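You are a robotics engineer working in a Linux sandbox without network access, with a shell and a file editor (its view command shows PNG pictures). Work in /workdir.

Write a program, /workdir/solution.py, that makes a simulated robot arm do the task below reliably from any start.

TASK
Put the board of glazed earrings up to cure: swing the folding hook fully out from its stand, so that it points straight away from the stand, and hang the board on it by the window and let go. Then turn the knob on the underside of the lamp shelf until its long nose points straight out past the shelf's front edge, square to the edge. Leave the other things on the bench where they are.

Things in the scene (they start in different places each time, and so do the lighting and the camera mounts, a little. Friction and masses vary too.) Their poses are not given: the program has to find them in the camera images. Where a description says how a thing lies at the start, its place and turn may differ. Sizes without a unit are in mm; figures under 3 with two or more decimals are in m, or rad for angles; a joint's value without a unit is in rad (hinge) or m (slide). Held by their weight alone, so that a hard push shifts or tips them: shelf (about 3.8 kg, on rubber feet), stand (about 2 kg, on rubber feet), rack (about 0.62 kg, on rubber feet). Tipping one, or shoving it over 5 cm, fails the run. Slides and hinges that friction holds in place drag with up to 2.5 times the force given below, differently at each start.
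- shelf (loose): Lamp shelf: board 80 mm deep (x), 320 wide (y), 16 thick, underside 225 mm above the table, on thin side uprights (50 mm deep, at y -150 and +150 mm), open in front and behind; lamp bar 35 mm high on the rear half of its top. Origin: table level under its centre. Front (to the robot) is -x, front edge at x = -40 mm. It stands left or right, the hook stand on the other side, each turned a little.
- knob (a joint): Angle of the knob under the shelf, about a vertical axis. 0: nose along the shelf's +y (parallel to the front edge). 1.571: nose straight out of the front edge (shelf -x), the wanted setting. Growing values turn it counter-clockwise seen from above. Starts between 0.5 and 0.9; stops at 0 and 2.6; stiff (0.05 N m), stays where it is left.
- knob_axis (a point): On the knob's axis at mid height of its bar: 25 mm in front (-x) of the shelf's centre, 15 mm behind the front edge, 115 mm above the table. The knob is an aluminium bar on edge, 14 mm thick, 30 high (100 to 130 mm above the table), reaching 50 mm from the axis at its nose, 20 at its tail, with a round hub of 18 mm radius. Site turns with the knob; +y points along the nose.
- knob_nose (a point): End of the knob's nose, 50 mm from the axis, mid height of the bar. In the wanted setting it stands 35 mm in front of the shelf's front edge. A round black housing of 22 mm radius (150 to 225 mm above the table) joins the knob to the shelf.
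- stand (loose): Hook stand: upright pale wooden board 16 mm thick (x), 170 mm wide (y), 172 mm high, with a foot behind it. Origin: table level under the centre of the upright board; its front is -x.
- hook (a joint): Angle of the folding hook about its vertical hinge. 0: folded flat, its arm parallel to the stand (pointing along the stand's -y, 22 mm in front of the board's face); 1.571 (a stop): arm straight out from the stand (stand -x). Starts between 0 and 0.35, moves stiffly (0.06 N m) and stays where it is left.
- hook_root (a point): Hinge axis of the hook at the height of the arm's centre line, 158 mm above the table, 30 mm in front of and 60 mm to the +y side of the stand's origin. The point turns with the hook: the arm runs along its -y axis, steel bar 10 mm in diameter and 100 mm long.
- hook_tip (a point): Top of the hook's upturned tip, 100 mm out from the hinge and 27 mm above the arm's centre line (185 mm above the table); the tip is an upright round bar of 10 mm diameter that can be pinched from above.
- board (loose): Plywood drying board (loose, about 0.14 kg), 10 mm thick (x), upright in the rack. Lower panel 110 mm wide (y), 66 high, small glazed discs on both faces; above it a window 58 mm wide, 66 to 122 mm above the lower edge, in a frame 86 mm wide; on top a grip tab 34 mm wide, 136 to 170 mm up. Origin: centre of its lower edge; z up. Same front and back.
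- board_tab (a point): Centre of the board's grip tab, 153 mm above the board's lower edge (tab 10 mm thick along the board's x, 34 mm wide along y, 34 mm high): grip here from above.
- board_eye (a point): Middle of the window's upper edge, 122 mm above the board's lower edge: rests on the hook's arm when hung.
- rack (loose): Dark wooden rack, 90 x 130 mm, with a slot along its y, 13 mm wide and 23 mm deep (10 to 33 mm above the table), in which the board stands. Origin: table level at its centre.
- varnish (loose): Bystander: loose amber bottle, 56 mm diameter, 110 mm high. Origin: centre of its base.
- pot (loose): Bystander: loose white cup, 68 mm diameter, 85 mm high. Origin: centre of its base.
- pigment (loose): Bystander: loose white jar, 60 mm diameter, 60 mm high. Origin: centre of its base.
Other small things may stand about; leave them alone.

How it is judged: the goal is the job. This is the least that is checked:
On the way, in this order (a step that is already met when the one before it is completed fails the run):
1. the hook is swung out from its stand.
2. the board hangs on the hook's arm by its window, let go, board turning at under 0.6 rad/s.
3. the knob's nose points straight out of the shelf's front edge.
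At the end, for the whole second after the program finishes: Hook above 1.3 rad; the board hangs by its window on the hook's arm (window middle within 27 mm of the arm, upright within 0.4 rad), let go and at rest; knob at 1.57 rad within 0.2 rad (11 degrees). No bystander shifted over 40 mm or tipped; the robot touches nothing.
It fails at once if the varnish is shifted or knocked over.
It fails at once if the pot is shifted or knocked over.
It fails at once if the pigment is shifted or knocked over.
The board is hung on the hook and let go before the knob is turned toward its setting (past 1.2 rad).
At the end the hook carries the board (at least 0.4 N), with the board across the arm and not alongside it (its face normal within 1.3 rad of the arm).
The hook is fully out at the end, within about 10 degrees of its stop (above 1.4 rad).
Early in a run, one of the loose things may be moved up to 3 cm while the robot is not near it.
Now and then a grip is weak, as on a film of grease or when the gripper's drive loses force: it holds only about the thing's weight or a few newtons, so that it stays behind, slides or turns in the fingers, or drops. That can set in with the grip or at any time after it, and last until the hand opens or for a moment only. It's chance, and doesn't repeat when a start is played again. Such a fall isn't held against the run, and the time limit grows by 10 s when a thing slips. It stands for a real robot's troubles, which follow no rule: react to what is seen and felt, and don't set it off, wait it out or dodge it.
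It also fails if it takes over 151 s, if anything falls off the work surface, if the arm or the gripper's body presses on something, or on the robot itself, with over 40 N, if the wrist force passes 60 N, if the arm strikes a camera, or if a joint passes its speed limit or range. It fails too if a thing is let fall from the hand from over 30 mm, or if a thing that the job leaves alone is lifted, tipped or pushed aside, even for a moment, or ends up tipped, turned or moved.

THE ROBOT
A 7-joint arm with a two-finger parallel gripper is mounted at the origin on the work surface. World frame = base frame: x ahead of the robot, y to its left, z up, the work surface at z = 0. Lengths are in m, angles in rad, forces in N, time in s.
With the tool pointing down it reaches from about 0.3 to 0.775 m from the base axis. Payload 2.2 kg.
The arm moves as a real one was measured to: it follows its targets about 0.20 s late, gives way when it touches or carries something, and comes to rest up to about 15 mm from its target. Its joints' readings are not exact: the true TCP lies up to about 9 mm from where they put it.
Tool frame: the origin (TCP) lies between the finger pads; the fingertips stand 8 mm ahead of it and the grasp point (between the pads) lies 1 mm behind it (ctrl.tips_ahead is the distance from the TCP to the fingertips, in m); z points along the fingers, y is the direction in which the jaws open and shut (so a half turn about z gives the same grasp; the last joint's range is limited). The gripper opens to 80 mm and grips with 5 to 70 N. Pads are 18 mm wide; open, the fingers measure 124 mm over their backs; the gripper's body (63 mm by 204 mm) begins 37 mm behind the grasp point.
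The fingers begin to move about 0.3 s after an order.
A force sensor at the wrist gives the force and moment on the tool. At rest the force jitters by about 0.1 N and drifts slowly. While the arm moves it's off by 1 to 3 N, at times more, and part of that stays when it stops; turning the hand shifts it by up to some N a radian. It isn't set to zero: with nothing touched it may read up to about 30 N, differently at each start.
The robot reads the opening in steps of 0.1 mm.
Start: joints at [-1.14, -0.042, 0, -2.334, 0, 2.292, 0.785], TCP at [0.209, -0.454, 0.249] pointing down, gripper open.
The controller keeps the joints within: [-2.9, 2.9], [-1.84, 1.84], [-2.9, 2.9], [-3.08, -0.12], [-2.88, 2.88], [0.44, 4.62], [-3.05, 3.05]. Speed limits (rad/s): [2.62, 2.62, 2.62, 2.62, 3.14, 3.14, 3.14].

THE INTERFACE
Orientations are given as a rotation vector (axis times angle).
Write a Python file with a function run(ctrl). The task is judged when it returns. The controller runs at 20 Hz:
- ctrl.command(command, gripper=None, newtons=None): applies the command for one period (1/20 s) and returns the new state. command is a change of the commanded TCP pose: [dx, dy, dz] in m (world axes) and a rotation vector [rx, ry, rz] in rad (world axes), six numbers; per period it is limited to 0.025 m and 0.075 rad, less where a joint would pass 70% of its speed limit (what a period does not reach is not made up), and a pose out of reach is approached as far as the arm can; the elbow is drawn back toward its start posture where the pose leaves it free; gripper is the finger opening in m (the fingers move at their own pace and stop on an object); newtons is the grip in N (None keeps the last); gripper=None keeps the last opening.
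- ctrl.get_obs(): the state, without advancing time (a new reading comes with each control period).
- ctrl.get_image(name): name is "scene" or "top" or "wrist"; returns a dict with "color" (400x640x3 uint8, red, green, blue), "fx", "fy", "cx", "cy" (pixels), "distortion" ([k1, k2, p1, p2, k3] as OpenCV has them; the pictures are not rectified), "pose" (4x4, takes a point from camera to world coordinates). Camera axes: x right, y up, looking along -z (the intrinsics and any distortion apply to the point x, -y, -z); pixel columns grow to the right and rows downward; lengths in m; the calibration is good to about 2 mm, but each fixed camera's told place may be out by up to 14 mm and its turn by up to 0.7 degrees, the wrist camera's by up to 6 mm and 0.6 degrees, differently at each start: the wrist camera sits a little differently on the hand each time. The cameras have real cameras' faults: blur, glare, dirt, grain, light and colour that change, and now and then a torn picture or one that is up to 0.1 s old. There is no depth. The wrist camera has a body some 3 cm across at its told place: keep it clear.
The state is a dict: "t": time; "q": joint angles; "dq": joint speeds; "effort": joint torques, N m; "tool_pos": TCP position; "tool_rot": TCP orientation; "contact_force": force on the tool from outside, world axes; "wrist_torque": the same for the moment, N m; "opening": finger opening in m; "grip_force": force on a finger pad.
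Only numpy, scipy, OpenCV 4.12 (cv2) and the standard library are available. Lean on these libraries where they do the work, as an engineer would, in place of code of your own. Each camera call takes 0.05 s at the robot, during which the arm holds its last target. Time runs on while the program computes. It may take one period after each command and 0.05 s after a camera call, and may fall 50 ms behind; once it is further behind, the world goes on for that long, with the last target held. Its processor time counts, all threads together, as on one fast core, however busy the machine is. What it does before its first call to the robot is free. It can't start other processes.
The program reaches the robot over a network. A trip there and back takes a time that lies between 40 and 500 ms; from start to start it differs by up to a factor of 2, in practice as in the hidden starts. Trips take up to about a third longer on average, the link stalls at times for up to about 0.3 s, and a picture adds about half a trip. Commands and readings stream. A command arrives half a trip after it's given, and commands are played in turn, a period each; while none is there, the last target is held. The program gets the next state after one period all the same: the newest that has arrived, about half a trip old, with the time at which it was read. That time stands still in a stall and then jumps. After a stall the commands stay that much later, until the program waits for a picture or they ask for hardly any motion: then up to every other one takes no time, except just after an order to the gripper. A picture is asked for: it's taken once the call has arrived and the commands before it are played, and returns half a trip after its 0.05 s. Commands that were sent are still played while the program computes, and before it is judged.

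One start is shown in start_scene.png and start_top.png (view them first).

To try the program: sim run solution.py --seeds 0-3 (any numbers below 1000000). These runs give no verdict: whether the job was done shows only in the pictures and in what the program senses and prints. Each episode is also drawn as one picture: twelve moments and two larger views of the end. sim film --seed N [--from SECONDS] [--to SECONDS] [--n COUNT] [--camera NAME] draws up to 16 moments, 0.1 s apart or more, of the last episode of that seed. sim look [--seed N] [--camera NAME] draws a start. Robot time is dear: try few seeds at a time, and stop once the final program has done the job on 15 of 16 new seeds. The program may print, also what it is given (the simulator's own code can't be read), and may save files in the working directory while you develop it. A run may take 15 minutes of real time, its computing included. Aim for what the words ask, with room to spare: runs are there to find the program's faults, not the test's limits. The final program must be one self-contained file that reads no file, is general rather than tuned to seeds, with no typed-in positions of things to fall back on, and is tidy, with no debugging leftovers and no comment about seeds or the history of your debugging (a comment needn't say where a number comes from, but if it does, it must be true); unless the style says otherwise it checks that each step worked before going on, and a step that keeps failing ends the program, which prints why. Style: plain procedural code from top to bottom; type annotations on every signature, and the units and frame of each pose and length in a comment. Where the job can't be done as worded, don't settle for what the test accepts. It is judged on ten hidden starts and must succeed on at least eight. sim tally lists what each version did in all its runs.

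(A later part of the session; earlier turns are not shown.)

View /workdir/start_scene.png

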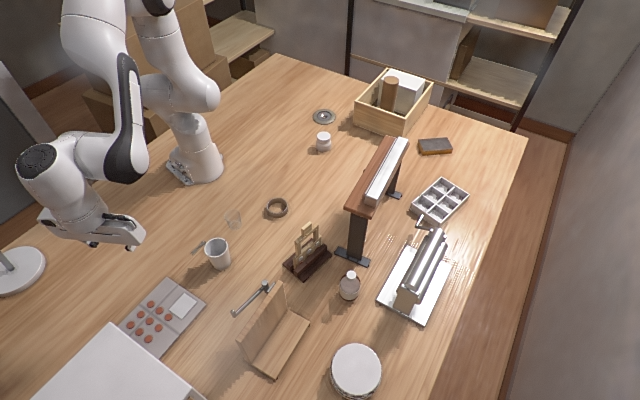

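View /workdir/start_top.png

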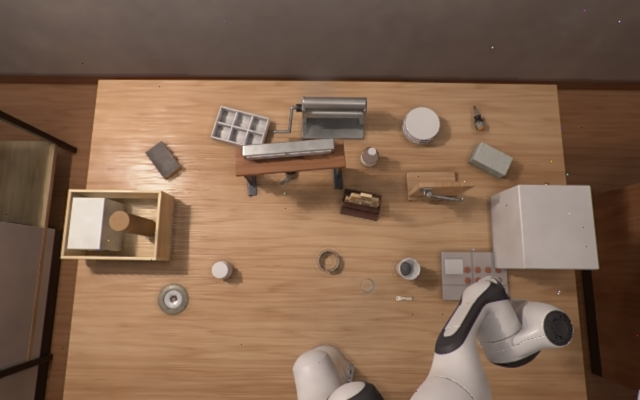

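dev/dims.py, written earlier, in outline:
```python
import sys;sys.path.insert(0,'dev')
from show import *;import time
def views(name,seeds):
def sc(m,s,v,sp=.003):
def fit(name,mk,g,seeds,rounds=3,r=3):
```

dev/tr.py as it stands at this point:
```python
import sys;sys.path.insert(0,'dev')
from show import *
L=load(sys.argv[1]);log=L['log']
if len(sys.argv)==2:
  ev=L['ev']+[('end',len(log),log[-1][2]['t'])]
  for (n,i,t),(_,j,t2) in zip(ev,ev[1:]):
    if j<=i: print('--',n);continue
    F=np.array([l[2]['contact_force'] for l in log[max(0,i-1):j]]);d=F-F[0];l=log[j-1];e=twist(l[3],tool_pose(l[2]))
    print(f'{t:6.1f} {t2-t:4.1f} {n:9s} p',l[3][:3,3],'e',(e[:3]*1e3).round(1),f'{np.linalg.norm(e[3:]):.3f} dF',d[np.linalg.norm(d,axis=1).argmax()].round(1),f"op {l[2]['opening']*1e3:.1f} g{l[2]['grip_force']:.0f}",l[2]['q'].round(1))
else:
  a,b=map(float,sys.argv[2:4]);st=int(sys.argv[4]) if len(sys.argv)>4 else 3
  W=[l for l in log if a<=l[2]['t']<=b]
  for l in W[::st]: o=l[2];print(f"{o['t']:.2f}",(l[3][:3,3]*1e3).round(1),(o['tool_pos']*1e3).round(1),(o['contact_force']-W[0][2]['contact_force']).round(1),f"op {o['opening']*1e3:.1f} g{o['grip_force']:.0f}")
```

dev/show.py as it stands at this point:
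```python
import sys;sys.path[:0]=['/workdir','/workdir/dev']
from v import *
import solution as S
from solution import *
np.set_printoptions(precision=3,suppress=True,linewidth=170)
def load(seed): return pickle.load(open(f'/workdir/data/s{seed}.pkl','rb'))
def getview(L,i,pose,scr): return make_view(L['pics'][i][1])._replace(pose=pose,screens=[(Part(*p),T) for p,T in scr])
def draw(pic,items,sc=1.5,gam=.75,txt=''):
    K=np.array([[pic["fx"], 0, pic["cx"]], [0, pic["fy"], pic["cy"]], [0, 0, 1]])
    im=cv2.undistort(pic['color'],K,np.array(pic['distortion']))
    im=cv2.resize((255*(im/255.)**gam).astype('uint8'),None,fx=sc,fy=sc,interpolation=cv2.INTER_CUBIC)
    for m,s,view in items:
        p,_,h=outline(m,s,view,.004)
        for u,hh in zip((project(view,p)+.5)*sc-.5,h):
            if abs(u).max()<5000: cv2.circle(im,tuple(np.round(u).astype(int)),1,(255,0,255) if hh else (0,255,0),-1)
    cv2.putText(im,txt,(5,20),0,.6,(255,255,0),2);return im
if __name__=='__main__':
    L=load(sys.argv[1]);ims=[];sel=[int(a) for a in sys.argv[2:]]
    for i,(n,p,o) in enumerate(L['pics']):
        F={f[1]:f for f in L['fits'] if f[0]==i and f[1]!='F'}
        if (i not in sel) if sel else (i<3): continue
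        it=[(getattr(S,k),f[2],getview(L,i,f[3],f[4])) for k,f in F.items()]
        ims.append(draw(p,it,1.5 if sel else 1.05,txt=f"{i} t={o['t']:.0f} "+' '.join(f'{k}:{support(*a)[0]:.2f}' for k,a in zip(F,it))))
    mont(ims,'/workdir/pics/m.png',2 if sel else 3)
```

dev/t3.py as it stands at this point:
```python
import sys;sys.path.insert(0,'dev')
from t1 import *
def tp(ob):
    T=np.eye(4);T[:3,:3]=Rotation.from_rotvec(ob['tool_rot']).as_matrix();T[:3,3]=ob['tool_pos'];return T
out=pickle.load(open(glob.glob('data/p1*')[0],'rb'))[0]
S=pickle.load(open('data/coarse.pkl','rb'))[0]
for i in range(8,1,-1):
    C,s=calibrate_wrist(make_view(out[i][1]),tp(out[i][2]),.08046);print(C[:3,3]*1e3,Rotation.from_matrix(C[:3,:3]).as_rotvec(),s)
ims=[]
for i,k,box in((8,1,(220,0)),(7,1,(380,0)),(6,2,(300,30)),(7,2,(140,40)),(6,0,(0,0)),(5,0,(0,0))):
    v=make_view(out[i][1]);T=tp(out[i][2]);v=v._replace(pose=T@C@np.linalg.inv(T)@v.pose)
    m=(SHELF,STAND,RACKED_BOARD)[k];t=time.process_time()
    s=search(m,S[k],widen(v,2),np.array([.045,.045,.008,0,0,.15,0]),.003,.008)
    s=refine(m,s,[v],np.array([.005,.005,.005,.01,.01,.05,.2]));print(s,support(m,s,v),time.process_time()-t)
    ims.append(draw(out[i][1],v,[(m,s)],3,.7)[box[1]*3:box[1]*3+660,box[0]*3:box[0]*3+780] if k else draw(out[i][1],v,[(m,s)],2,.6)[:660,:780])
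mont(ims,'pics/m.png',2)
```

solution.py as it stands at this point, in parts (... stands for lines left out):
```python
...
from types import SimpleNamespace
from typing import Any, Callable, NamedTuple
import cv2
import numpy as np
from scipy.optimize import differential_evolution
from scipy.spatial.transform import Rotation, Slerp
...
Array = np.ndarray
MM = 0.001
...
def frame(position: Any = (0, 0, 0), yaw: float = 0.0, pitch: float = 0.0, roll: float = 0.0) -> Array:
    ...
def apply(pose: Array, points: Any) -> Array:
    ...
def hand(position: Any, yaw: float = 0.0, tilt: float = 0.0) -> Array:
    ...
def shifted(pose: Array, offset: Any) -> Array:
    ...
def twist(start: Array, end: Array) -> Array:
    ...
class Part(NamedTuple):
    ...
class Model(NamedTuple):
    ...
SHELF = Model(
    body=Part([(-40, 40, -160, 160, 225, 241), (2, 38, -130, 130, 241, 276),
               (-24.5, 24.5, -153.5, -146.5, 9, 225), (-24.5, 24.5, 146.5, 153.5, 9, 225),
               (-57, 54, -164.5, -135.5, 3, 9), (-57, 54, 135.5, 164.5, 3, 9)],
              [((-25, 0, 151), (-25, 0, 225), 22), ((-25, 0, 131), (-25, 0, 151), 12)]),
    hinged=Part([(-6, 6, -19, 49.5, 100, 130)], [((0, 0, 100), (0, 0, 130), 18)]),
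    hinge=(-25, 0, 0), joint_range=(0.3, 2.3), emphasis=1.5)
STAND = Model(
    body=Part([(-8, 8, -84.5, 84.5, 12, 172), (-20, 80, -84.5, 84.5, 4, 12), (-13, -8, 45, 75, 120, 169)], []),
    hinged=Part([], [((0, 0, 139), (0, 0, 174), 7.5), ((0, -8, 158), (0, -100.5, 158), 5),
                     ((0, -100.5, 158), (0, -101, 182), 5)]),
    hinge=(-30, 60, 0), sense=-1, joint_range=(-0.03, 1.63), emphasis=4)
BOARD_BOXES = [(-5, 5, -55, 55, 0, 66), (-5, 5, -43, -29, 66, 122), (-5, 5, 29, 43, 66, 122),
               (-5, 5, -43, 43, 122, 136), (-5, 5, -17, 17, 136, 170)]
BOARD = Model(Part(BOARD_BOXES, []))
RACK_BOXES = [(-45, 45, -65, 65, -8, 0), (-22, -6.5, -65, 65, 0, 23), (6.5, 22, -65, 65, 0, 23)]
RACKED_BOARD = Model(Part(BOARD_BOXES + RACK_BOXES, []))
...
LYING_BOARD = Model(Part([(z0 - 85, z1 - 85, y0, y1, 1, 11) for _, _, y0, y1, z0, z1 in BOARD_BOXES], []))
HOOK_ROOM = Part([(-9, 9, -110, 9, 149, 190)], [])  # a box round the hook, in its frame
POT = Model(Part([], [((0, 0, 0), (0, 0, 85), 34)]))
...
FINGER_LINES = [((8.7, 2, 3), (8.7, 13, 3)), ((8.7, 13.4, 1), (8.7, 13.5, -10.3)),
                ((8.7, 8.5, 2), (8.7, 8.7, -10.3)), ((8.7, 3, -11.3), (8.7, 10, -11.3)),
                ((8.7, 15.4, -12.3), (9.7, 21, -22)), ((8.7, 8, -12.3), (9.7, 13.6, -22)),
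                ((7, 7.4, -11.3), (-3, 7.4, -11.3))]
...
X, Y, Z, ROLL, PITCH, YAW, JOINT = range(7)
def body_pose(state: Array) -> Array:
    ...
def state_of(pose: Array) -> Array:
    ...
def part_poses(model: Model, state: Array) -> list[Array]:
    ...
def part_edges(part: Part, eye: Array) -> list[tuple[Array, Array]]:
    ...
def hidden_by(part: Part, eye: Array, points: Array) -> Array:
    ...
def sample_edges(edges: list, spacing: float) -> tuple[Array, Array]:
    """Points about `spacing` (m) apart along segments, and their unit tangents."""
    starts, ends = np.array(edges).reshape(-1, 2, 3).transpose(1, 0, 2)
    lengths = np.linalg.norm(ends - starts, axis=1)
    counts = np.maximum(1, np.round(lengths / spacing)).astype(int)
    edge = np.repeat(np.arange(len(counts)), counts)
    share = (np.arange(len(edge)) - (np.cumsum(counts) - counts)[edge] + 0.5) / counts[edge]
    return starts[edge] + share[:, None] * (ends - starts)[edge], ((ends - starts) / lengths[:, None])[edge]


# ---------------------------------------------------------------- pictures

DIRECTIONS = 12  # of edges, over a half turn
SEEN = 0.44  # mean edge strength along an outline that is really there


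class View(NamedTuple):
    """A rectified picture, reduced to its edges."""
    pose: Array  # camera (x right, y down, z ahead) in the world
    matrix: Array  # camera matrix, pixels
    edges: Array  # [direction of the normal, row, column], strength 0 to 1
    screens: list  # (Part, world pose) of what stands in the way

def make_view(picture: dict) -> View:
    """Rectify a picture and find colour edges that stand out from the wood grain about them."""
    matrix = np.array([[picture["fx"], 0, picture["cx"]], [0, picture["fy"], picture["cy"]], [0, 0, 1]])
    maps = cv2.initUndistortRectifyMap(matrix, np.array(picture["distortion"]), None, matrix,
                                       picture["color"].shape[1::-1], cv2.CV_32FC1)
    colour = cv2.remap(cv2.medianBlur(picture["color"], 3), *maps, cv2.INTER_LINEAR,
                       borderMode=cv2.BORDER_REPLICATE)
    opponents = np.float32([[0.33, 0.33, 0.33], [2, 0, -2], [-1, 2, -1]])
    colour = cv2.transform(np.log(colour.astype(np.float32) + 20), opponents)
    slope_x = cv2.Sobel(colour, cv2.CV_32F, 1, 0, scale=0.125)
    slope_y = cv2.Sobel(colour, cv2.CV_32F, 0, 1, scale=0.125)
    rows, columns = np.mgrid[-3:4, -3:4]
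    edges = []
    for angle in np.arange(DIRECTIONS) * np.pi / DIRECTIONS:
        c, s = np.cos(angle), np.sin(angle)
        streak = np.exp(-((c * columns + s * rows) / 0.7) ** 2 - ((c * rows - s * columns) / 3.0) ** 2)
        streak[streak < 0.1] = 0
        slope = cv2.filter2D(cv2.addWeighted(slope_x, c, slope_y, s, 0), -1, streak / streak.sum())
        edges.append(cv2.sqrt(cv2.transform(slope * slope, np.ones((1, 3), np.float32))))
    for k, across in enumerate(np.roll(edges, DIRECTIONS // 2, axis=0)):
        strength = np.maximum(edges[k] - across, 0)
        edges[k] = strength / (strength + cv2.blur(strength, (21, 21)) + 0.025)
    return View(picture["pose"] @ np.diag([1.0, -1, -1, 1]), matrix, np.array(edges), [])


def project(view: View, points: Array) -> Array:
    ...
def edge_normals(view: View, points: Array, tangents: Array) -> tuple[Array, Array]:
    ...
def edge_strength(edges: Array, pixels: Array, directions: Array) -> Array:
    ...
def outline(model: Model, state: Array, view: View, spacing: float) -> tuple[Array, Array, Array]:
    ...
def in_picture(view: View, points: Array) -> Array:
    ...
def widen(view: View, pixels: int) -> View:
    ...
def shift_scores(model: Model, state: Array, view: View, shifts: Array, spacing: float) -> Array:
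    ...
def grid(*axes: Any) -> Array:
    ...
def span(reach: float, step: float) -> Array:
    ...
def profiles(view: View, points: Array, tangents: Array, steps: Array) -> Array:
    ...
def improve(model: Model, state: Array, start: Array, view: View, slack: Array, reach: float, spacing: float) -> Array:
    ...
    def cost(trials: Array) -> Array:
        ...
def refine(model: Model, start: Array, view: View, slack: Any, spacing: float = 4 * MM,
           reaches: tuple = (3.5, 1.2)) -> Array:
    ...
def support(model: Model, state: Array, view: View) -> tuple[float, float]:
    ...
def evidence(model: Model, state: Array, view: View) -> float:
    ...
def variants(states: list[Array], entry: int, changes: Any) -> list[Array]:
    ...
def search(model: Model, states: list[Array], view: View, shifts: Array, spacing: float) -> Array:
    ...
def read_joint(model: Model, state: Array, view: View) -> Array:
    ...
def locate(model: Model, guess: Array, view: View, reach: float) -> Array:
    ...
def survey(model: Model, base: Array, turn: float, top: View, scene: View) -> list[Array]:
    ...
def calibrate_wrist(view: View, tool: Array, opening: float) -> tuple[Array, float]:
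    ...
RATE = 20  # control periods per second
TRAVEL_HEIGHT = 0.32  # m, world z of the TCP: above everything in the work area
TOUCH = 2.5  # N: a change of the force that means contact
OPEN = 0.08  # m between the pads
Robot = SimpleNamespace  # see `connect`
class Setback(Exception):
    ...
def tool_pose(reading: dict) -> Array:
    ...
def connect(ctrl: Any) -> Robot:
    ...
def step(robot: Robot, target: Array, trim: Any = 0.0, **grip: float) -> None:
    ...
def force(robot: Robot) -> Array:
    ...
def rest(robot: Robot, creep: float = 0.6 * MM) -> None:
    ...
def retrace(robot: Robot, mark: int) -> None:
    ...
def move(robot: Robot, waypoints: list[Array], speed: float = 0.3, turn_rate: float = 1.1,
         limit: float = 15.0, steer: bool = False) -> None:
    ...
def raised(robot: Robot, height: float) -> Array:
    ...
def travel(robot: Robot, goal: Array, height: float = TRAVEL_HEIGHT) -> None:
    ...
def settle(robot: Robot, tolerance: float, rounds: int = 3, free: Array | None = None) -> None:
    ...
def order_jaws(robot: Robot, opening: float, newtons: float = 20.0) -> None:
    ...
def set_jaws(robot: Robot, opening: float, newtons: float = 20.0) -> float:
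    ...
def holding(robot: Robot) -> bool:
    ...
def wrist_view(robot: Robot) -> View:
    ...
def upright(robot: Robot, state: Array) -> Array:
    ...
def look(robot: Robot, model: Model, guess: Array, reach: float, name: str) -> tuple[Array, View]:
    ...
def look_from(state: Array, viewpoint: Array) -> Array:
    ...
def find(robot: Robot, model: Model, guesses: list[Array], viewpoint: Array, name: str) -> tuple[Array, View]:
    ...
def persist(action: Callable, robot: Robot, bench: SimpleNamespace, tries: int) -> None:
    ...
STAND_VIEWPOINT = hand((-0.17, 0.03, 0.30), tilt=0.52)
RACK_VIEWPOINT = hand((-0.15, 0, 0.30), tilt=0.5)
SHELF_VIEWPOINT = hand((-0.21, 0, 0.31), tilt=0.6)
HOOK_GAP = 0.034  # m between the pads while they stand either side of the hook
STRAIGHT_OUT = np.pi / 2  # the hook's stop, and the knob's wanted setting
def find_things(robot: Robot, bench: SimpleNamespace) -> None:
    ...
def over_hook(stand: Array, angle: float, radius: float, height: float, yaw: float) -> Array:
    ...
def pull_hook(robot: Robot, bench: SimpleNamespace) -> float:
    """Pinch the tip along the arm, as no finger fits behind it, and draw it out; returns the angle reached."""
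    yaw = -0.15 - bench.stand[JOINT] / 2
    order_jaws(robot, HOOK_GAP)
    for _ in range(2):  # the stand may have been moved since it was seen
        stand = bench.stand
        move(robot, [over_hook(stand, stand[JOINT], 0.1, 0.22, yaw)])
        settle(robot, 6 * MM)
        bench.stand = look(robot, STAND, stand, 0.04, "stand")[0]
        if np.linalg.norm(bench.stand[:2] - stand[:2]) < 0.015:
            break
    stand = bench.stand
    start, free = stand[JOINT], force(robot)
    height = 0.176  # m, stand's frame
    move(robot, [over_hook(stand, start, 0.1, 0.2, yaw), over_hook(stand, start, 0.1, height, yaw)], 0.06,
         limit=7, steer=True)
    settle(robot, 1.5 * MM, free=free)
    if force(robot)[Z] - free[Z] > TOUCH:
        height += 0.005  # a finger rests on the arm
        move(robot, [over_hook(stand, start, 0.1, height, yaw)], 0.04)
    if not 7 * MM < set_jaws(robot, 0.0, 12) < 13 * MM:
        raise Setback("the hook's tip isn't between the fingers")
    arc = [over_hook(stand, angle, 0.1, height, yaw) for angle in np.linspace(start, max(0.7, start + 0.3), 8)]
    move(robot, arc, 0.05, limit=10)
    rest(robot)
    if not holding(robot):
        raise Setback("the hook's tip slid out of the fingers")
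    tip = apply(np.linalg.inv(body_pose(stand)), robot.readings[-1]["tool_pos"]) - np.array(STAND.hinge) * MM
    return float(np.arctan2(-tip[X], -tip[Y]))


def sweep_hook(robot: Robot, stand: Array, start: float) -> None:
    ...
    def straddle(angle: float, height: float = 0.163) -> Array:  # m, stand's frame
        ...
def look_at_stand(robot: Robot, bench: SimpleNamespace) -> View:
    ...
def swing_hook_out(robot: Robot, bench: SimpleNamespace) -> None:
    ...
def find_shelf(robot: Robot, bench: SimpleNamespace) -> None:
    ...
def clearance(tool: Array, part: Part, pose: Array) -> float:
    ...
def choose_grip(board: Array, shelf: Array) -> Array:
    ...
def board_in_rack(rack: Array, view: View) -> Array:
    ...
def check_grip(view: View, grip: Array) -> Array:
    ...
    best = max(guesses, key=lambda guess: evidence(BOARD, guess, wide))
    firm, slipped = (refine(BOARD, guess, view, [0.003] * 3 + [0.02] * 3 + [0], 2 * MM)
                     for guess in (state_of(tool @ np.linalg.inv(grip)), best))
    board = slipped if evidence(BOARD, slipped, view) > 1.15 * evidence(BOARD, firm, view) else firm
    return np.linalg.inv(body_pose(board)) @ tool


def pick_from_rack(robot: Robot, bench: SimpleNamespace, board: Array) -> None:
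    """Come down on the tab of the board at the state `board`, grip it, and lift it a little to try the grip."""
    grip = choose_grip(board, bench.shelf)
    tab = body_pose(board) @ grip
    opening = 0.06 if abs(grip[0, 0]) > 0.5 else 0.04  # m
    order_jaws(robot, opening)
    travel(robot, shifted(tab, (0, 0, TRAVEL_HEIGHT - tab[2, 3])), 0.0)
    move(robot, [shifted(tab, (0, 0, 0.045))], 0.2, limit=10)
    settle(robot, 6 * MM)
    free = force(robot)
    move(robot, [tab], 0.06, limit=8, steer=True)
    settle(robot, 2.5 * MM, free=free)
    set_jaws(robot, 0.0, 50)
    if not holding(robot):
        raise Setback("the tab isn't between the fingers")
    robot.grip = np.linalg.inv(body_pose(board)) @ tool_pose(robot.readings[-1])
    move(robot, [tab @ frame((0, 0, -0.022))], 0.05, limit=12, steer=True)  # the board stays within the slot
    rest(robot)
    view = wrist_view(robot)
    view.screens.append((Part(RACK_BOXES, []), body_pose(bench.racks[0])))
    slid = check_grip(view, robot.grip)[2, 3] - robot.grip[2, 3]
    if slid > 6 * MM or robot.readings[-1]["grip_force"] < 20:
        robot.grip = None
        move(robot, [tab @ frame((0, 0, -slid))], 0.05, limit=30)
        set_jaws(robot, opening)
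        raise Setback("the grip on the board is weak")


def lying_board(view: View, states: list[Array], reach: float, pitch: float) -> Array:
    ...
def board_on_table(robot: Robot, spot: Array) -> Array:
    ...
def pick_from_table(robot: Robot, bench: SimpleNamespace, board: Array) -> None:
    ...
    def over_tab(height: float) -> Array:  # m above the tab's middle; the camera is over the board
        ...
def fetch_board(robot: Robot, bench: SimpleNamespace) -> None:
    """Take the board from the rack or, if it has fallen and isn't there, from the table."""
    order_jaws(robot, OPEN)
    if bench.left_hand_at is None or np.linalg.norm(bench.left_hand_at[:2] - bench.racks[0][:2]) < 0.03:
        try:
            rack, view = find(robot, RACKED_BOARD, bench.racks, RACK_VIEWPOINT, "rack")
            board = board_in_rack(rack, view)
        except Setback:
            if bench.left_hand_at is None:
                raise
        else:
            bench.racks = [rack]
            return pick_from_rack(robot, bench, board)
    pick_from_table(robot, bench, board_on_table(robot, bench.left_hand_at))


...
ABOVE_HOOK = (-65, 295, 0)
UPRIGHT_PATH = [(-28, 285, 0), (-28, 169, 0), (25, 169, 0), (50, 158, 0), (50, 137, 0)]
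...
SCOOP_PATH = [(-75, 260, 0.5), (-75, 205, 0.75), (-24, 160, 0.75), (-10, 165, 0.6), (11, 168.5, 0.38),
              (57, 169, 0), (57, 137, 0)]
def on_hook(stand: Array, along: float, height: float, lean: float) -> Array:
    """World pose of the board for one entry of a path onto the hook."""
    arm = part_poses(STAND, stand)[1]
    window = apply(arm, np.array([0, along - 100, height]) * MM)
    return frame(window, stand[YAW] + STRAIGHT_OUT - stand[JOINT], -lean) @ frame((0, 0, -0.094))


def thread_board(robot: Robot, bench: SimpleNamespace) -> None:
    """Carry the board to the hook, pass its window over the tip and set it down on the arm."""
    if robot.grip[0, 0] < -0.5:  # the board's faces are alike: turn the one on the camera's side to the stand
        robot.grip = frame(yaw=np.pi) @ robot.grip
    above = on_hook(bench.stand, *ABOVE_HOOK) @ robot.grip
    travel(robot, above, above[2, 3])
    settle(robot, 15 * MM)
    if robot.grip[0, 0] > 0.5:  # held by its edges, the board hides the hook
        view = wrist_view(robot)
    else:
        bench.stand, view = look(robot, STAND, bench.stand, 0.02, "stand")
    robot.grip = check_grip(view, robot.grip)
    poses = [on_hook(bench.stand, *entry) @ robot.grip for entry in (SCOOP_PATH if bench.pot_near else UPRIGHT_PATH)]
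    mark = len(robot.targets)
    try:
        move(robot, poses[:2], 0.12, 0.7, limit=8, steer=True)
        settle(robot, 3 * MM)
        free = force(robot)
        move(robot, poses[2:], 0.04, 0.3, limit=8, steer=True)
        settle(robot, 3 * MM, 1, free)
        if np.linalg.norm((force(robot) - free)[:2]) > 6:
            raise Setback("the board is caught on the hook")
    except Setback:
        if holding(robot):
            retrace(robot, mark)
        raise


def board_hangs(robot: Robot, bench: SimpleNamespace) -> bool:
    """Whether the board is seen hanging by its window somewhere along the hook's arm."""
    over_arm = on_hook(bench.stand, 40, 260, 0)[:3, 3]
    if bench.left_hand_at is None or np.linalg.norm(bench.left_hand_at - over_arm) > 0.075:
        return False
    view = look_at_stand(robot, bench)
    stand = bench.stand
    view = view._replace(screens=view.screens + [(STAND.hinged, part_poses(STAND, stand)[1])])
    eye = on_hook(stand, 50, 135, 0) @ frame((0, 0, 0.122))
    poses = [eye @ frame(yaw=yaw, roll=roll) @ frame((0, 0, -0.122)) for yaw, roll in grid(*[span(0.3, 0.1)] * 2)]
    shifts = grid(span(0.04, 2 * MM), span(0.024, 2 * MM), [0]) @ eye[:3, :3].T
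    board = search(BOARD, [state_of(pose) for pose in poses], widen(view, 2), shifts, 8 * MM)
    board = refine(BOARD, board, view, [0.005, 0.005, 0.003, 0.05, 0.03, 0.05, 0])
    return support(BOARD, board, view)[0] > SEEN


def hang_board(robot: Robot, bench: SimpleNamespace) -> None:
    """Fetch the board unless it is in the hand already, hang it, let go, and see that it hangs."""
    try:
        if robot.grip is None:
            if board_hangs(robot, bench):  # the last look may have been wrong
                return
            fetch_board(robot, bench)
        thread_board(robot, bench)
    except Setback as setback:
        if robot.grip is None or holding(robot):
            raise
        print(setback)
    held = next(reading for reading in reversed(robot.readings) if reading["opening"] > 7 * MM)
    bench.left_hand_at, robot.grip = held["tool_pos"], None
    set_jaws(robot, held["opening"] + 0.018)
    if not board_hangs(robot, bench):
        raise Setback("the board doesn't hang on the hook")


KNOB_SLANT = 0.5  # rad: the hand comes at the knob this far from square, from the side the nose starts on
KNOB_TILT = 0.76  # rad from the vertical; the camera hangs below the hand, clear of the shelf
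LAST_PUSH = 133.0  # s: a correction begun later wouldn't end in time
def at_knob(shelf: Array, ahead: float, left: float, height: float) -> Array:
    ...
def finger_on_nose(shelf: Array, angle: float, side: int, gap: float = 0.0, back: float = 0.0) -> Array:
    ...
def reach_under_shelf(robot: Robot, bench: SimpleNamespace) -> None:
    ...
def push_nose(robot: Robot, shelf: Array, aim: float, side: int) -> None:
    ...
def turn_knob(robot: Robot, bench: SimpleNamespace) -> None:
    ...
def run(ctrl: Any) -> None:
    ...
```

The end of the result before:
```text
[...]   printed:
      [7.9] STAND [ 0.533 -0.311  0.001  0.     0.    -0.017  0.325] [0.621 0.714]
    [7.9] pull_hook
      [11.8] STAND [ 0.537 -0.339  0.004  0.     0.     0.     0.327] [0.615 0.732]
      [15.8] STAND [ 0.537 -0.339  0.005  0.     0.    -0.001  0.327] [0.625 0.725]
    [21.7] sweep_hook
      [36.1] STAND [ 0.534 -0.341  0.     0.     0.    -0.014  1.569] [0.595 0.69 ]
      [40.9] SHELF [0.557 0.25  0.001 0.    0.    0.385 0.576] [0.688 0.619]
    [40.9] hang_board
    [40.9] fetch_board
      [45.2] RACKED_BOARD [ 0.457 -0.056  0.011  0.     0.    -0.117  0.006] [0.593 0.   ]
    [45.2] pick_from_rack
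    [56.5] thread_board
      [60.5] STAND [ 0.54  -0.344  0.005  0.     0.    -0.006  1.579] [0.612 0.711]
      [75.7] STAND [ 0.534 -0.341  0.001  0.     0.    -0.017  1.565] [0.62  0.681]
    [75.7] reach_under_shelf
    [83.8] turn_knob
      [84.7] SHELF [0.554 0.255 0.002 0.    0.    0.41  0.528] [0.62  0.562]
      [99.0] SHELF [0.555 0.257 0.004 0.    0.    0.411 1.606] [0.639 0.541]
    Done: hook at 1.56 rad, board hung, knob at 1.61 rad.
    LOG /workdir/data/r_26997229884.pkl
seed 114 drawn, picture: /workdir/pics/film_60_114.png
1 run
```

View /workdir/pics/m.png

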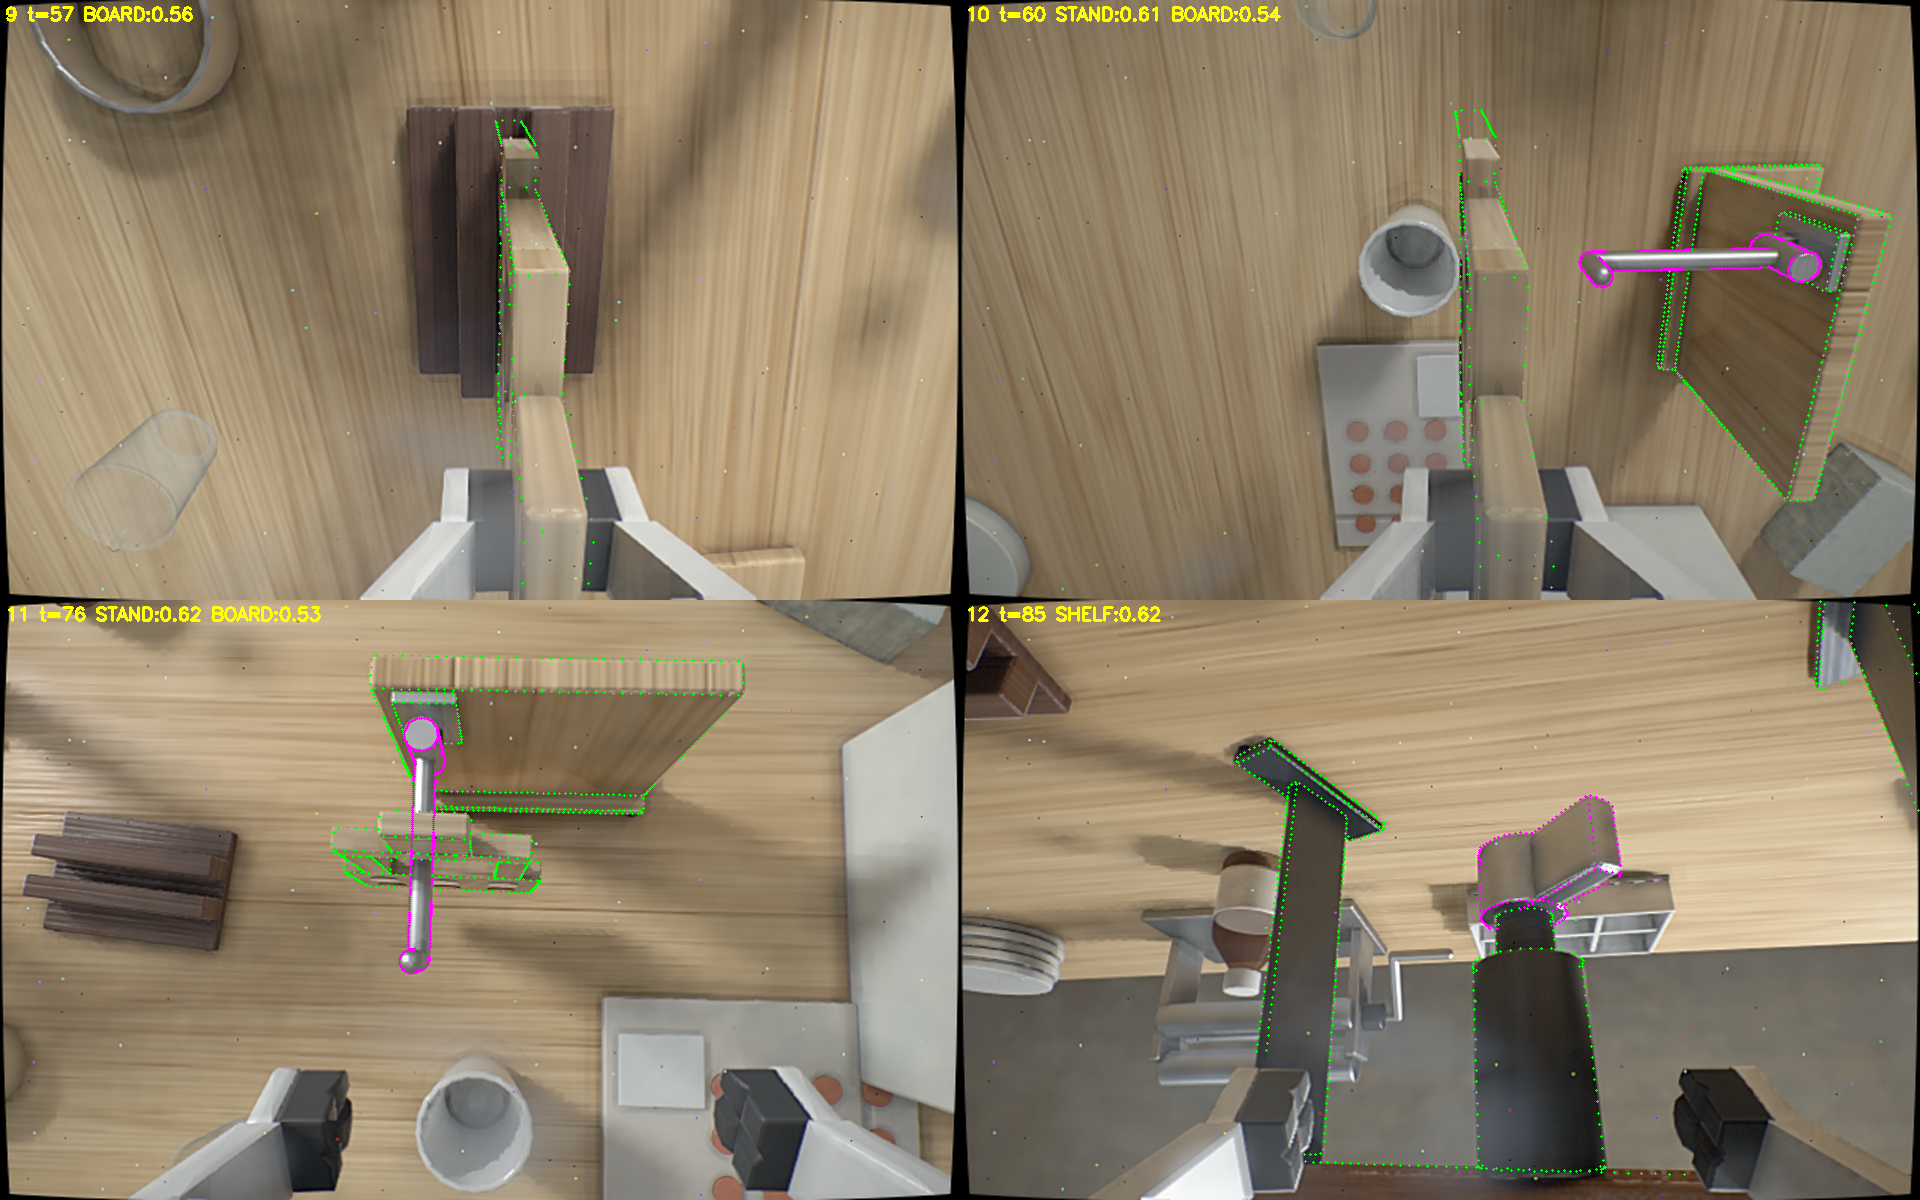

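```bash
cd /workdir && cat > dev/t13.py <<'E'
import sys;sys.path.insert(0,'dev')
from dims import *
from multiprocessing import Pool
def fit(stand,view):
    view = view._replace(screens=view.screens + [(STAND.hinged, part_poses(STAND, stand)[1])])
    eye = on_hook(stand, 50, 135, 0) @ frame((0, 0, 0.122))
    poses = [eye @ frame(yaw=yaw, roll=roll) @ frame((0, 0, -0.122)) for yaw, roll in grid(*[span(0.3, 0.1)] * 2)]
    shifts = grid(span(0.04, 2 * MM), span(0.024, 2 * MM), [0]) @ eye[:3, :3].T
    t=time.process_time()
    board = search(BOARD, [state_of(pose) for pose in poses], widen(view, 2), shifts, 8 * MM)
    b0 = refine(BOARD, board, view, [0.005, 0.005, 0.003, 0.05, 0.03, 0.05, 0]);t1=time.process_time()
    P=[state_of(eye @ frame(yaw=yaw, roll=roll) @ frame((0, 0, -0.122))) for yaw, roll in grid(span(.3,.05),span(0.3, 0.1))]
    w=widen(view,1)
    G=sorted([search(BOARD,P[k:k+7],w,shifts,8*MM) for k in range(0,len(P),7)],key=lambda g:-evidence(BOARD,g,w))[:3]
    b1=max([refine(BOARD,g,view,[0.005, 0.005, 0.003, 0.05, 0.03, 0.05, 0]) for g in G],key=lambda g:evidence(BOARD,g,view))
    return f'{support(BOARD,b0,view)[0]:.2f} {evidence(BOARD,b0,view):.0f} | {support(BOARD,b1,view)[0]:.2f} {evidence(BOARD,b1,view):.0f}  {t1-t:.1f} {time.process_time()-t1:.1f}'
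def one(sd):
    o=''
    for v,s,p in views('STAND',[sd]):
        if s[6]<1.4 or v.screens[0][0].boxes[0][3]>-30: continue
        s=locate(STAND,s,v,.01);T=v.screens[0][1]
        u=upright(SimpleNamespace(readings=[dict(tool_pos=T[:3,3],tool_rot=np.zeros(3))]),s);fix=body_pose(u)@np.linalg.inv(body_pose(s))
        v=v._replace(pose=fix@v.pose,screens=[(a,fix@b) for a,b in v.screens])
        # chroma along the arm's top
        pts=apply(part_poses(STAND,u)[1],np.c_[np.zeros(40),-np.linspace(.014,.092,40),np.full(40,.161)])
        K=v.matrix;im=cv2.blur(cv2.undistort(p['color'],K,np.array(p['distortion'])),(5,3)).astype(float);px=np.round(project(v,pts)).astype(int);c=im[px[:,1],px[:,0]]
        ch=np.log((c[:,0]+20)/(c[:,2]+20))
        o+=f'{sd} {fit(u,v)}  '+''.join(str(int(np.clip(x*20,0,9))) for x in ch)+'\n'
    return o
print(''.join(Pool(4).map(one,[1,3,5,6,7,8,15,101,104,105,106,114])))
E
OMP_NUM_THREADS=1 python3 dev/t13.py
```

```text
1 0.30 -1 | 0.31 15  0.3 0.7  1000000000000000000000000000000000101001
1 0.52 75 | 0.52 76  0.2 0.6  2211111113667778999963332221111000000000
3 0.34 -1 | 0.30 3  0.2 0.6  1111111111111111111111111111111111111111
3 0.52 79 | 0.52 81  0.2 0.6  1048989988777662111011111100000000000000
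5 0.28 -14 | 0.28 -1  0.3 0.7  1122222222222222222222222222222222222222
5 0.58 92 | 0.58 92  0.3 0.7  1112999999999999755443322222222222222222
6 0.25 -8 | 0.31 -5  0.3 0.6  0000100000000000000010111100000000000000
6 0.50 52 | 0.50 54  0.2 0.6  0010001266656666666511111100000000000001
7 0.39 5 | 0.36 3  0.3 0.7  0000000000000000000000000000000000000000
7 0.56 96 | 0.56 96  0.3 0.7  0000055444455645400000000000000000000000
8 0.30 -5 | 0.44 13  0.3 0.6  1111111111111111111111111111000000000000
8 0.58 88 | 0.58 89  0.2 0.6  1111111038889998879601111000000000000000
15 0.37 13 | 0.34 14  0.3 0.6  0000000000000000000000000000000000000000
15 0.57 89 | 0.57 91  0.3 0.6  0000000000056666676646322110000000000000
101 0.42 6 | 0.37 15  0.3 0.6  2212222222222222222222222222222222222222
101 0.53 66 | 0.53 67  0.3 0.7  2222222222229999898777632222222222222222
104 0.39 1 | 0.38 11  0.2 0.6  0000010011101000000000000000000000000000
104 0.49 58 | 0.49 58  0.3 0.6  0000100000189889877778110000000000000000
105 0.31 4 | 0.31 10  0.3 0.7  0000000000000000000000000000000000000000
105 0.53 79 | 0.53 80  0.3 0.6  0000000017888777666600000000000000000000
106 0.51 17 | 0.50 18  0.3 0.7  2222211111111111111111111111111111111112
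106 0.56 83 | 0.56 85  0.3 0.6  1111111129999999888963322212222222222222
114 0.30 -5 | 0.35 8  0.2 0.6  0000000000000000000000000000000000000000
114 0.54 75 | 0.53 75  0.3 0.6  0000000001556555544420000000000000000000
```

```bash
cd /workdir && python3 - <<'E'
s=open('solution.py').read()
def rep(a,b):
    global s
    assert s.count(a)==1,(s.count(a),a)
    s=s.replace(a,b)
rep('''    screens: list  # (Part''','''    warmth: Array  # [row, column], log of red over blue: wood is warmer than steel
    screens: list  # (Part''')
rep('"""A rectified picture, reduced to its edges."""','"""A rectified picture, reduced to its edges and its hue."""')
rep("matrix, np.array(edges), [])","matrix, np.array(edges), colour[..., 1] / 2, [])")
i=s.index("    stand = bench.stand\n    view = view._replace(screens=view.screens + [(STAND.hinged");j=s.index("def hang_board")
s=s[:i]+'''    arm = grid([0], np.arange(-0.092, -0.013, 0.002), [0.161])  # m, hook's frame
    pixels = np.float32(project(view, apply(part_poses(STAND, bench.stand)[1], arm)))
    warmth = cv2.remap(cv2.blur(view.warmth, (3, 3)), pixels[None], None, cv2.INTER_LINEAR)
    return bool(np.sum(warmth > np.percentile(warmth, 25) + 0.13) >= 5)


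'''+s[j:]
rep('''"""Whether the board is seen hanging by its window somewhere along the hook's arm."""''','''"""Whether the board, let go over the hook, hangs on it: seen from above, its wood covers part of the steel arm."""''')
open('solution.py','w').write(s)
E
awk 'length>120' solution.py
cat > dev/t14.py <<'E'
import sys;sys.path.insert(0,'dev')
from dims import *
for sd in [1,3,5,6,7,8,15,101,104,105,106,114]:
    r=[]
    for v,s,p in views('STAND',[sd]):
        if s[6]<1.4 or v.screens[0][0].boxes[0][3]>-30: continue
        S.look_at_stand=lambda *a:v
        r.append(board_hangs(None,SimpleNamespace(stand=s,left_hand_at=on_hook(s,40,260,0)[:3,3])))
    print(sd,r,end='; ')
print()
for sd in (104,105,106,114):
    L=load(sd);print(sd)
    log=L['log'];ev=L['ev']
    i=[e for e in ev if e[0]=='pick_from_rack'][0][1];j=[e for e in ev if e[0]=='thread_board'][0][1]
E
python3 dev/t14.py; sim tally | tail -3; for s in 104 105; do python3 dev/tr.py $s | sed -n '/pick_from_rack/,/thread_board/p'; done
```

```text
1 [False, True]; 3 [False, True]; 5 [False, True]; 6 [False, True]; 7 [False, True]; 8 [False, True]; 15 [False, True]; 101 [False, True]; 104 [False, True]; 105 [False, True]; 106 [False, True]; 114 [False, True]; 
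104
105
106
114
version 11, solution.py: 8 runs, on seeds 110-117; peak wrist force 9 N, highest fall 1 mm, largest shift of a thing to be left alone 3 mm
version 12, dev/run.py: 1 runs, on seeds 114; peak wrist force 5 N, highest fall 0 mm, largest shift of a thing to be left alone 2 mm
The program as it stands hasn't run.
  39.2  0.6 pick_from_rack p [ 0.326 -0.066  0.3  ] e [8.3 4.7 0.6] 0.023 dF [ 0.1 -0.  -0.2] op 80.1 g0 [ 0.1 -1.  -0.4 -3.1 -0.4  2.6  0.8]
  39.8  2.9 move      p [ 0.491 -0.078  0.32 ] e [-25.7  10.3  -2.8] 0.461 dF [-1.3  1.3 -1.8] op 59.9 g0 [ 0.9 -0.4 -1.  -2.3 -0.3  2.1 -1.8]
  42.7  1.1 move      p [ 0.491 -0.078  0.208] e [ 1.2  8.3 76.6] 0.025 dF [-1.2  1.  -0.4] op 59.9 g0 [ 0.7 -0.2 -0.8 -2.3 -0.2  2.2 -2.3]
  43.8  1.7 settle    p [ 0.491 -0.078  0.208] e [ 2.8 -1.7  1.3] 0.010 dF [-1.1  1.9  0.7] op 59.9 g0 [ 0.3  0.  -0.5 -2.4 -0.   2.4 -2.5]
  45.5  1.0 move      p [ 0.491 -0.078  0.163] e [ 0.3  1.  30. ] 0.004 dF [ 0.5  0.2 -0.3] op 59.9 g0 [ 0.2  0.1 -0.3 -2.4  0.   2.4 -2.5]
  46.5  0.8 settle    p [ 0.491 -0.078  0.163] e [-0.8  0.7  0.4] 0.006 dF [-1.2  0.4  0.5] op 59.9 g0 [ 0.1  0.1 -0.2 -2.4  0.   2.5 -2.5]
  47.3  1.2 set_jaws  p [ 0.491 -0.078  0.163] e [-0.4  1.3 -0.2] 0.008 dF [0.1 0.2 1.4] op 33.6 g50 [ 0.   0.1 -0.2 -2.4  0.   2.5 -2.5]
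  48.5  2.1 move      p [ 0.491 -0.078  0.185] e [  0.6   1.5 -10.1] 0.019 dF [-0.7 -0.5 -3.2] op 33.6 g50 [-0.1  0.1 -0.1 -2.4  0.   2.5 -2.5]
-- thread_board
  41.9  0.6 pick_from_rack p [0.321 0.039 0.3  ] e [6.7 7.7 0.3] 0.014 dF [ 0.  -0.1 -0.1] op 80.1 g0 [-0.2 -1.   0.6 -3.   0.1  2.4  1.7]
  42.5  1.9 move      p [ 0.426 -0.08   0.32 ] e [-37.8  45.6  -3.6] 0.552 dF [ 0.4 -2.8  1.2] op 40.0 g0 [-0.  -0.6 -0.1 -2.7 -0.   2.3  0.2]
  44.4  1.1 move      p [ 0.426 -0.08   0.207] e [ 2.5 11.3 85.1] 0.035 dF [ 1.  -1.9 -1.5] op 40.0 g0 [ 0.  -0.3 -0.2 -2.5 -0.1  2.2 -0.3]
  45.5  1.8 settle    p [ 0.426 -0.08   0.207] e [ 2.2 -0.2  0.9] 0.006 dF [-0.5 -2.3 -1.4] op 40.0 g0 [-0.1 -0.1 -0.1 -2.6 -0.   2.4 -0.4]
  47.2  1.1 move      p [ 0.426 -0.08   0.162] e [-0.1  1.2 33.5] 0.003 dF [0.6 0.8 0.7] op 40.0 g0 [-0.1 -0.1 -0.1 -2.6 -0.   2.5 -0.4]
  48.3  0.8 settle    p [ 0.426 -0.08   0.162] e [-1.4  0.7  0.9] 0.004 dF [ 0.1 -1.4  0.3] op 40.0 g0 [-0.1 -0.  -0.1 -2.6 -0.   2.6 -0.4]
  49.1  1.3 set_jaws  p [ 0.426 -0.08   0.162] e [-0.6  0.   1. ] 0.003 dF [ 0.8 -0.7 -1.6] op 9.7 g49 [-0.1 -0.  -0.1 -2.6 -0.   2.6 -0.4]
  50.4  2.2 move      p [ 0.426 -0.08   0.184] e [ 0.6  0.3 -9.2] 0.013 dF [-1.1  0.4 -0.8] op 9.7 g49 [-0.1 -0.1 -0.  -2.6 -0.   2.6 -0.4]
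-- thread_board
```

```bash
cd /workdir && cat > dev/t15.py <<'E'
import sys;sys.path.insert(0,'dev')
from dims import *
sd=int(sys.argv[1]);ims=[]
for v,s,p in views('STAND',[sd]):
    if s[6]<1.4 or v.screens[0][0].boxes[0][3]>-30: continue
    s=locate(STAND,s,v,.01);im=cv2.undistort(p['color'],v.matrix,np.array(p['distortion']));row=[]
    for z in (.03,.085):
        g=grid(np.arange(.12,-.3,-.0006),np.arange(.42,-.15,-.0006),[z]);px=project(v,apply(body_pose(s),g)).astype('float32').reshape(700,-1,2)
        row.append(cv2.remap(im,px,None,cv2.INTER_CUBIC))
    ims.append(np.hstack(row))
a,b=[cv2.cvtColor(i,cv2.COLOR_RGB2GRAY) for i in ims]
cv2.imwrite('pics/m.png',np.dstack([a,a,b]))
E
python3 dev/t15.py 114; python3 dev/tr.py 114 | sed -n '/pick_from_rack/,/reach_under/p'
```

View /workdir/pics/m.png

```text
  45.2  0.5 pick_from_rack p [ 0.302 -0.049  0.3  ] e [-0.1 11.   4.8] 0.010 dF [ 0.2  0.1 -0.2] op 80.1 g0 [-0.9 -1.6  0.8 -3.1  1.2  1.9 -0. ]
  45.8  1.8 move      p [ 0.457 -0.056  0.32 ] e [-74.8  17.5   0.8] 0.641 dF [-2.6  0.9  1.6] op 40.0 g0 [-1.1 -1.   0.9 -2.7  0.9  2.  -0.9]
  47.5  1.1 move      p [ 0.457 -0.056  0.204] e [ -2.7  14.4 100.7] 0.029 dF [ 0.7 -0.8  2.3] op 40.0 g0 [-0.9 -0.3  0.8 -2.4  0.3  2.1 -1. ]
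  48.6  2.1 settle    p [ 0.457 -0.056  0.204] e [0.3 1.6 1.2] 0.009 dF [ 0.1  1.  -2.6] op 40.0 g0 [-0.5 -0.1  0.4 -2.5  0.   2.4 -0.8]
  50.7  1.0 move      p [ 0.457 -0.056  0.159] e [ 0.7  1.4 37.2] 0.005 dF [0.6 0.1 0.4] op 40.0 g0 [-0.4 -0.1  0.3 -2.5  0.   2.5 -0.8]
  51.8  1.0 settle    p [ 0.457 -0.056  0.159] e [ 0.3 -0.3 -0.6] 0.009 dF [1.  0.5 0.3] op 40.0 g0 [-0.3  0.   0.2 -2.5 -0.   2.6 -0.8]
  52.7  1.4 set_jaws  p [ 0.457 -0.056  0.159] e [ 1.1 -0.6 -0.6] 0.004 dF [ 0.5  0.2 -1.1] op 9.7 g49 [-0.2  0.   0.1 -2.5 -0.   2.6 -0.8]
  54.1  2.5 move      p [ 0.457 -0.056  0.181] e [ 2.5 -0.6 -9.1] 0.010 dF [-0.3  0.1 -1.2] op 9.7 g49 [-0.2  0.   0.1 -2.5 -0.   2.5 -0.8]
-- thread_board
  56.5  2.2 move      p [ 0.341 -0.279  0.349] e [ 73.9 119.2  -5. ] 0.085 dF [2.3 1.1 1.8] op 9.7 g49 [-0.2 -0.3 -0.1 -2.4 -0.   2.1 -1. ]
  58.7  1.8 settle    p [ 0.341 -0.279  0.349] e [ 3.3  2.5 -7.6] 0.024 dF [ 4.1 -0.2  3. ] op 9.7 g49 [-0.4 -0.3 -0.2 -2.4 -0.1  2.1 -1.4]
  60.5  2.7 move      p [ 0.382 -0.29   0.22 ] e [-0.3  2.1 59.7] 0.017 dF [-1.5  0.4  0.4] op 9.7 g49 [-0.5 -0.2 -0.1 -2.4 -0.1  2.3 -1.3]
  63.2  2.0 settle    p [ 0.382 -0.29   0.22 ] e [ 0.7 -0.3  2.4] 0.003 dF [-0.1 -0.7 -1.7] op 9.7 g49 [-0.6 -0.1 -0.  -2.4 -0.1  2.4 -1.3]
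  65.2  2.8 move      p [ 0.46  -0.291  0.188] e [-9.4 -1.4 20.9] 0.016 dF [ 0.7 -0.5  0.8] op 9.7 g49 [-0.6  0.1  0.  -2.3 -0.1  2.4 -1.2]
  68.0  2.0 settle    p [ 0.46  -0.291  0.188] e [-0.6  0.6  3. ] 0.005 dF [-1.2  0.7  4.4] op 9.7 g50 [-0.6  0.2  0.  -2.3 -0.1  2.4 -1.2]
  70.0  1.1 set_jaws  p [ 0.46  -0.291  0.188] e [-1.   0.6  0.8] 0.002 dF [ 0.9 -0.1 -1.8] op 27.1 g0 [-0.6  0.2 -0.  -2.3 -0.1  2.4 -1.2]
  71.1  1.0 move      p [ 0.46  -0.291  0.245] e [  3.3  -1.9 -52.1] 0.012 dF [-0.1 -0.8 -1.5] op 27.7 g0 [-0.5  0.2 -0.  -2.2 -0.1  2.4 -1.2]
  72.1  1.8 move      p [ 0.37  -0.313  0.3  ] e [ 44.8  -4.1 -24.2] 0.626 dF [ 0.7 -2.6  2.2] op 80.1 g0 [-0.6 -0.1 -0.1 -2.4  0.3  2.4 -0.7]
  74.0  1.8 settle    p [ 0.37  -0.313  0.3  ] e [ 7.6 -7.4 -3.7] 0.053 dF [-3.2  2.  -1.5] op 80.1 g0 [-0.6 -0.2 -0.1 -2.5  0.6  2.6 -0.4]
  75.7  1.0 reach_under_shelf p [ 0.37  -0.313  0.3  ] e [ 6.4 -8.7 -3.8] 0.051 dF [-0.2  0.1  0.2] op 80.1 g0 [-0.6 -0.2 -0.1 -2.5  0.6  2.6 -0.4]
```

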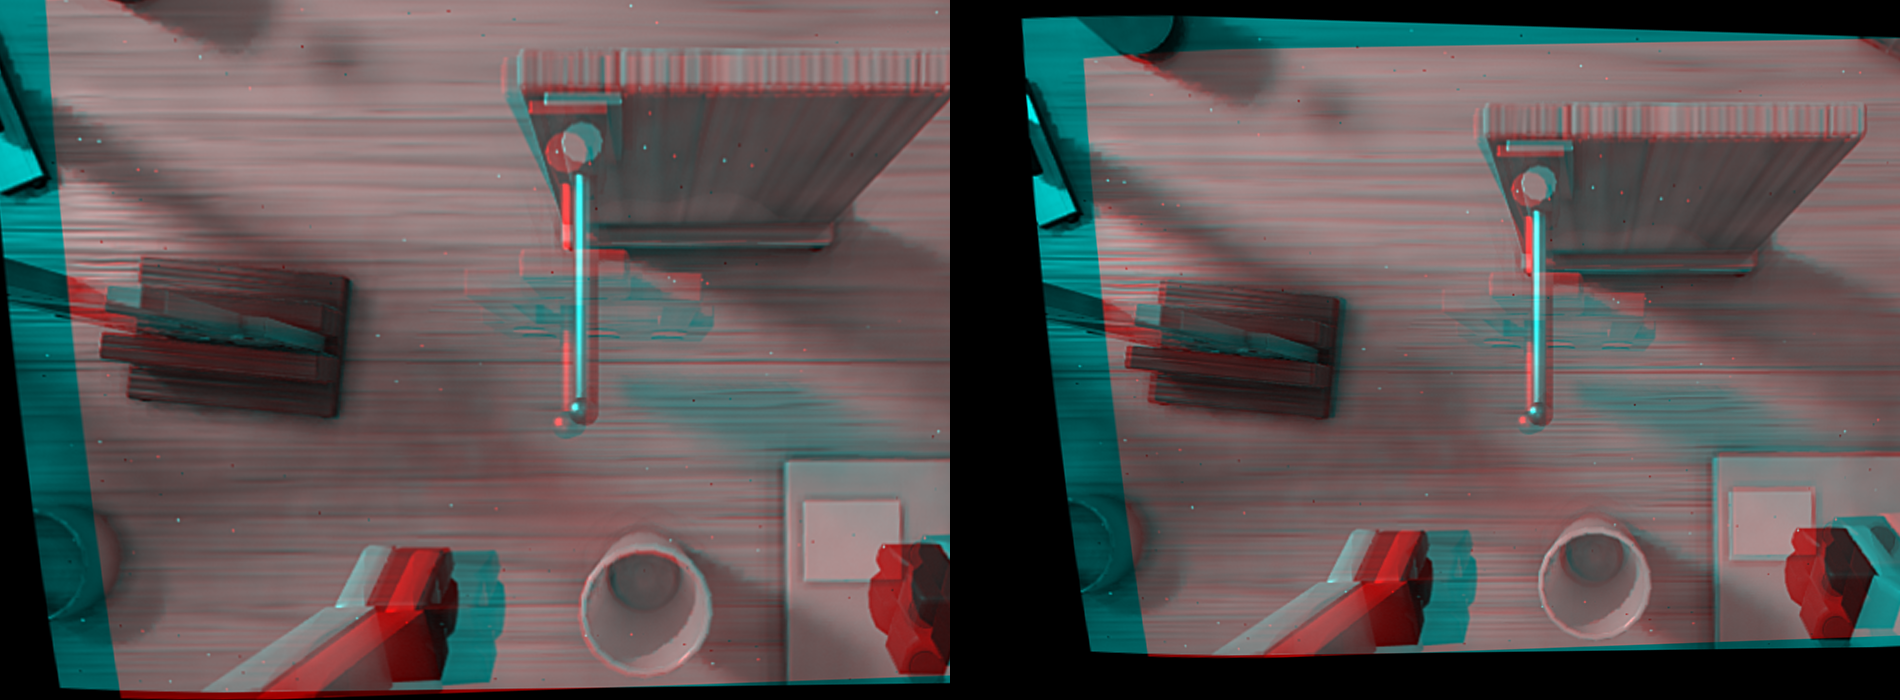

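```bash
cd /workdir && cat > dev/t16.py <<'E'
import sys;sys.path.insert(0,'dev')
from show import *
lo=np.array([-2.9,-1.84,-2.9,-3.08,-2.88,.44,-3.05]);hi=np.array([2.9,1.84,2.9,-.12,2.88,4.62,3.05])
for sd in sys.argv[1:]:
    L=load(sd);Q=np.array([l[2]['q'] for l in L['log']]);M=np.minimum(Q-lo,hi-Q);o=''
    for j in range(7):
        k=M[:,j].argmin()
        if M[k,j]<.3: o+=f" q{j+1}:{M[k,j]:.2f}@{L['log'][k][2]['t']:.0f}s r={np.hypot(*L['log'][k][3][:2,3]):.2f}"
    print(sd,o)
E
python3 dev/t16.py 6 7 8 15 101 104 105 106 114
```

```text
6  q4:0.04@90s r=0.45
7  q4:0.17@41s r=0.46 q7:0.20@61s r=0.50
8  q4:0.02@40s r=0.33
15  q4:0.03@40s r=0.34
101  q4:0.13@41s r=0.47
104  q4:0.02@40s r=0.34
105  q4:0.09@43s r=0.37
106  q4:0.06@44s r=0.38 q7:0.10@100s r=0.56
114  q2:0.28@46s r=0.36 q4:0.02@46s r=0.35
```

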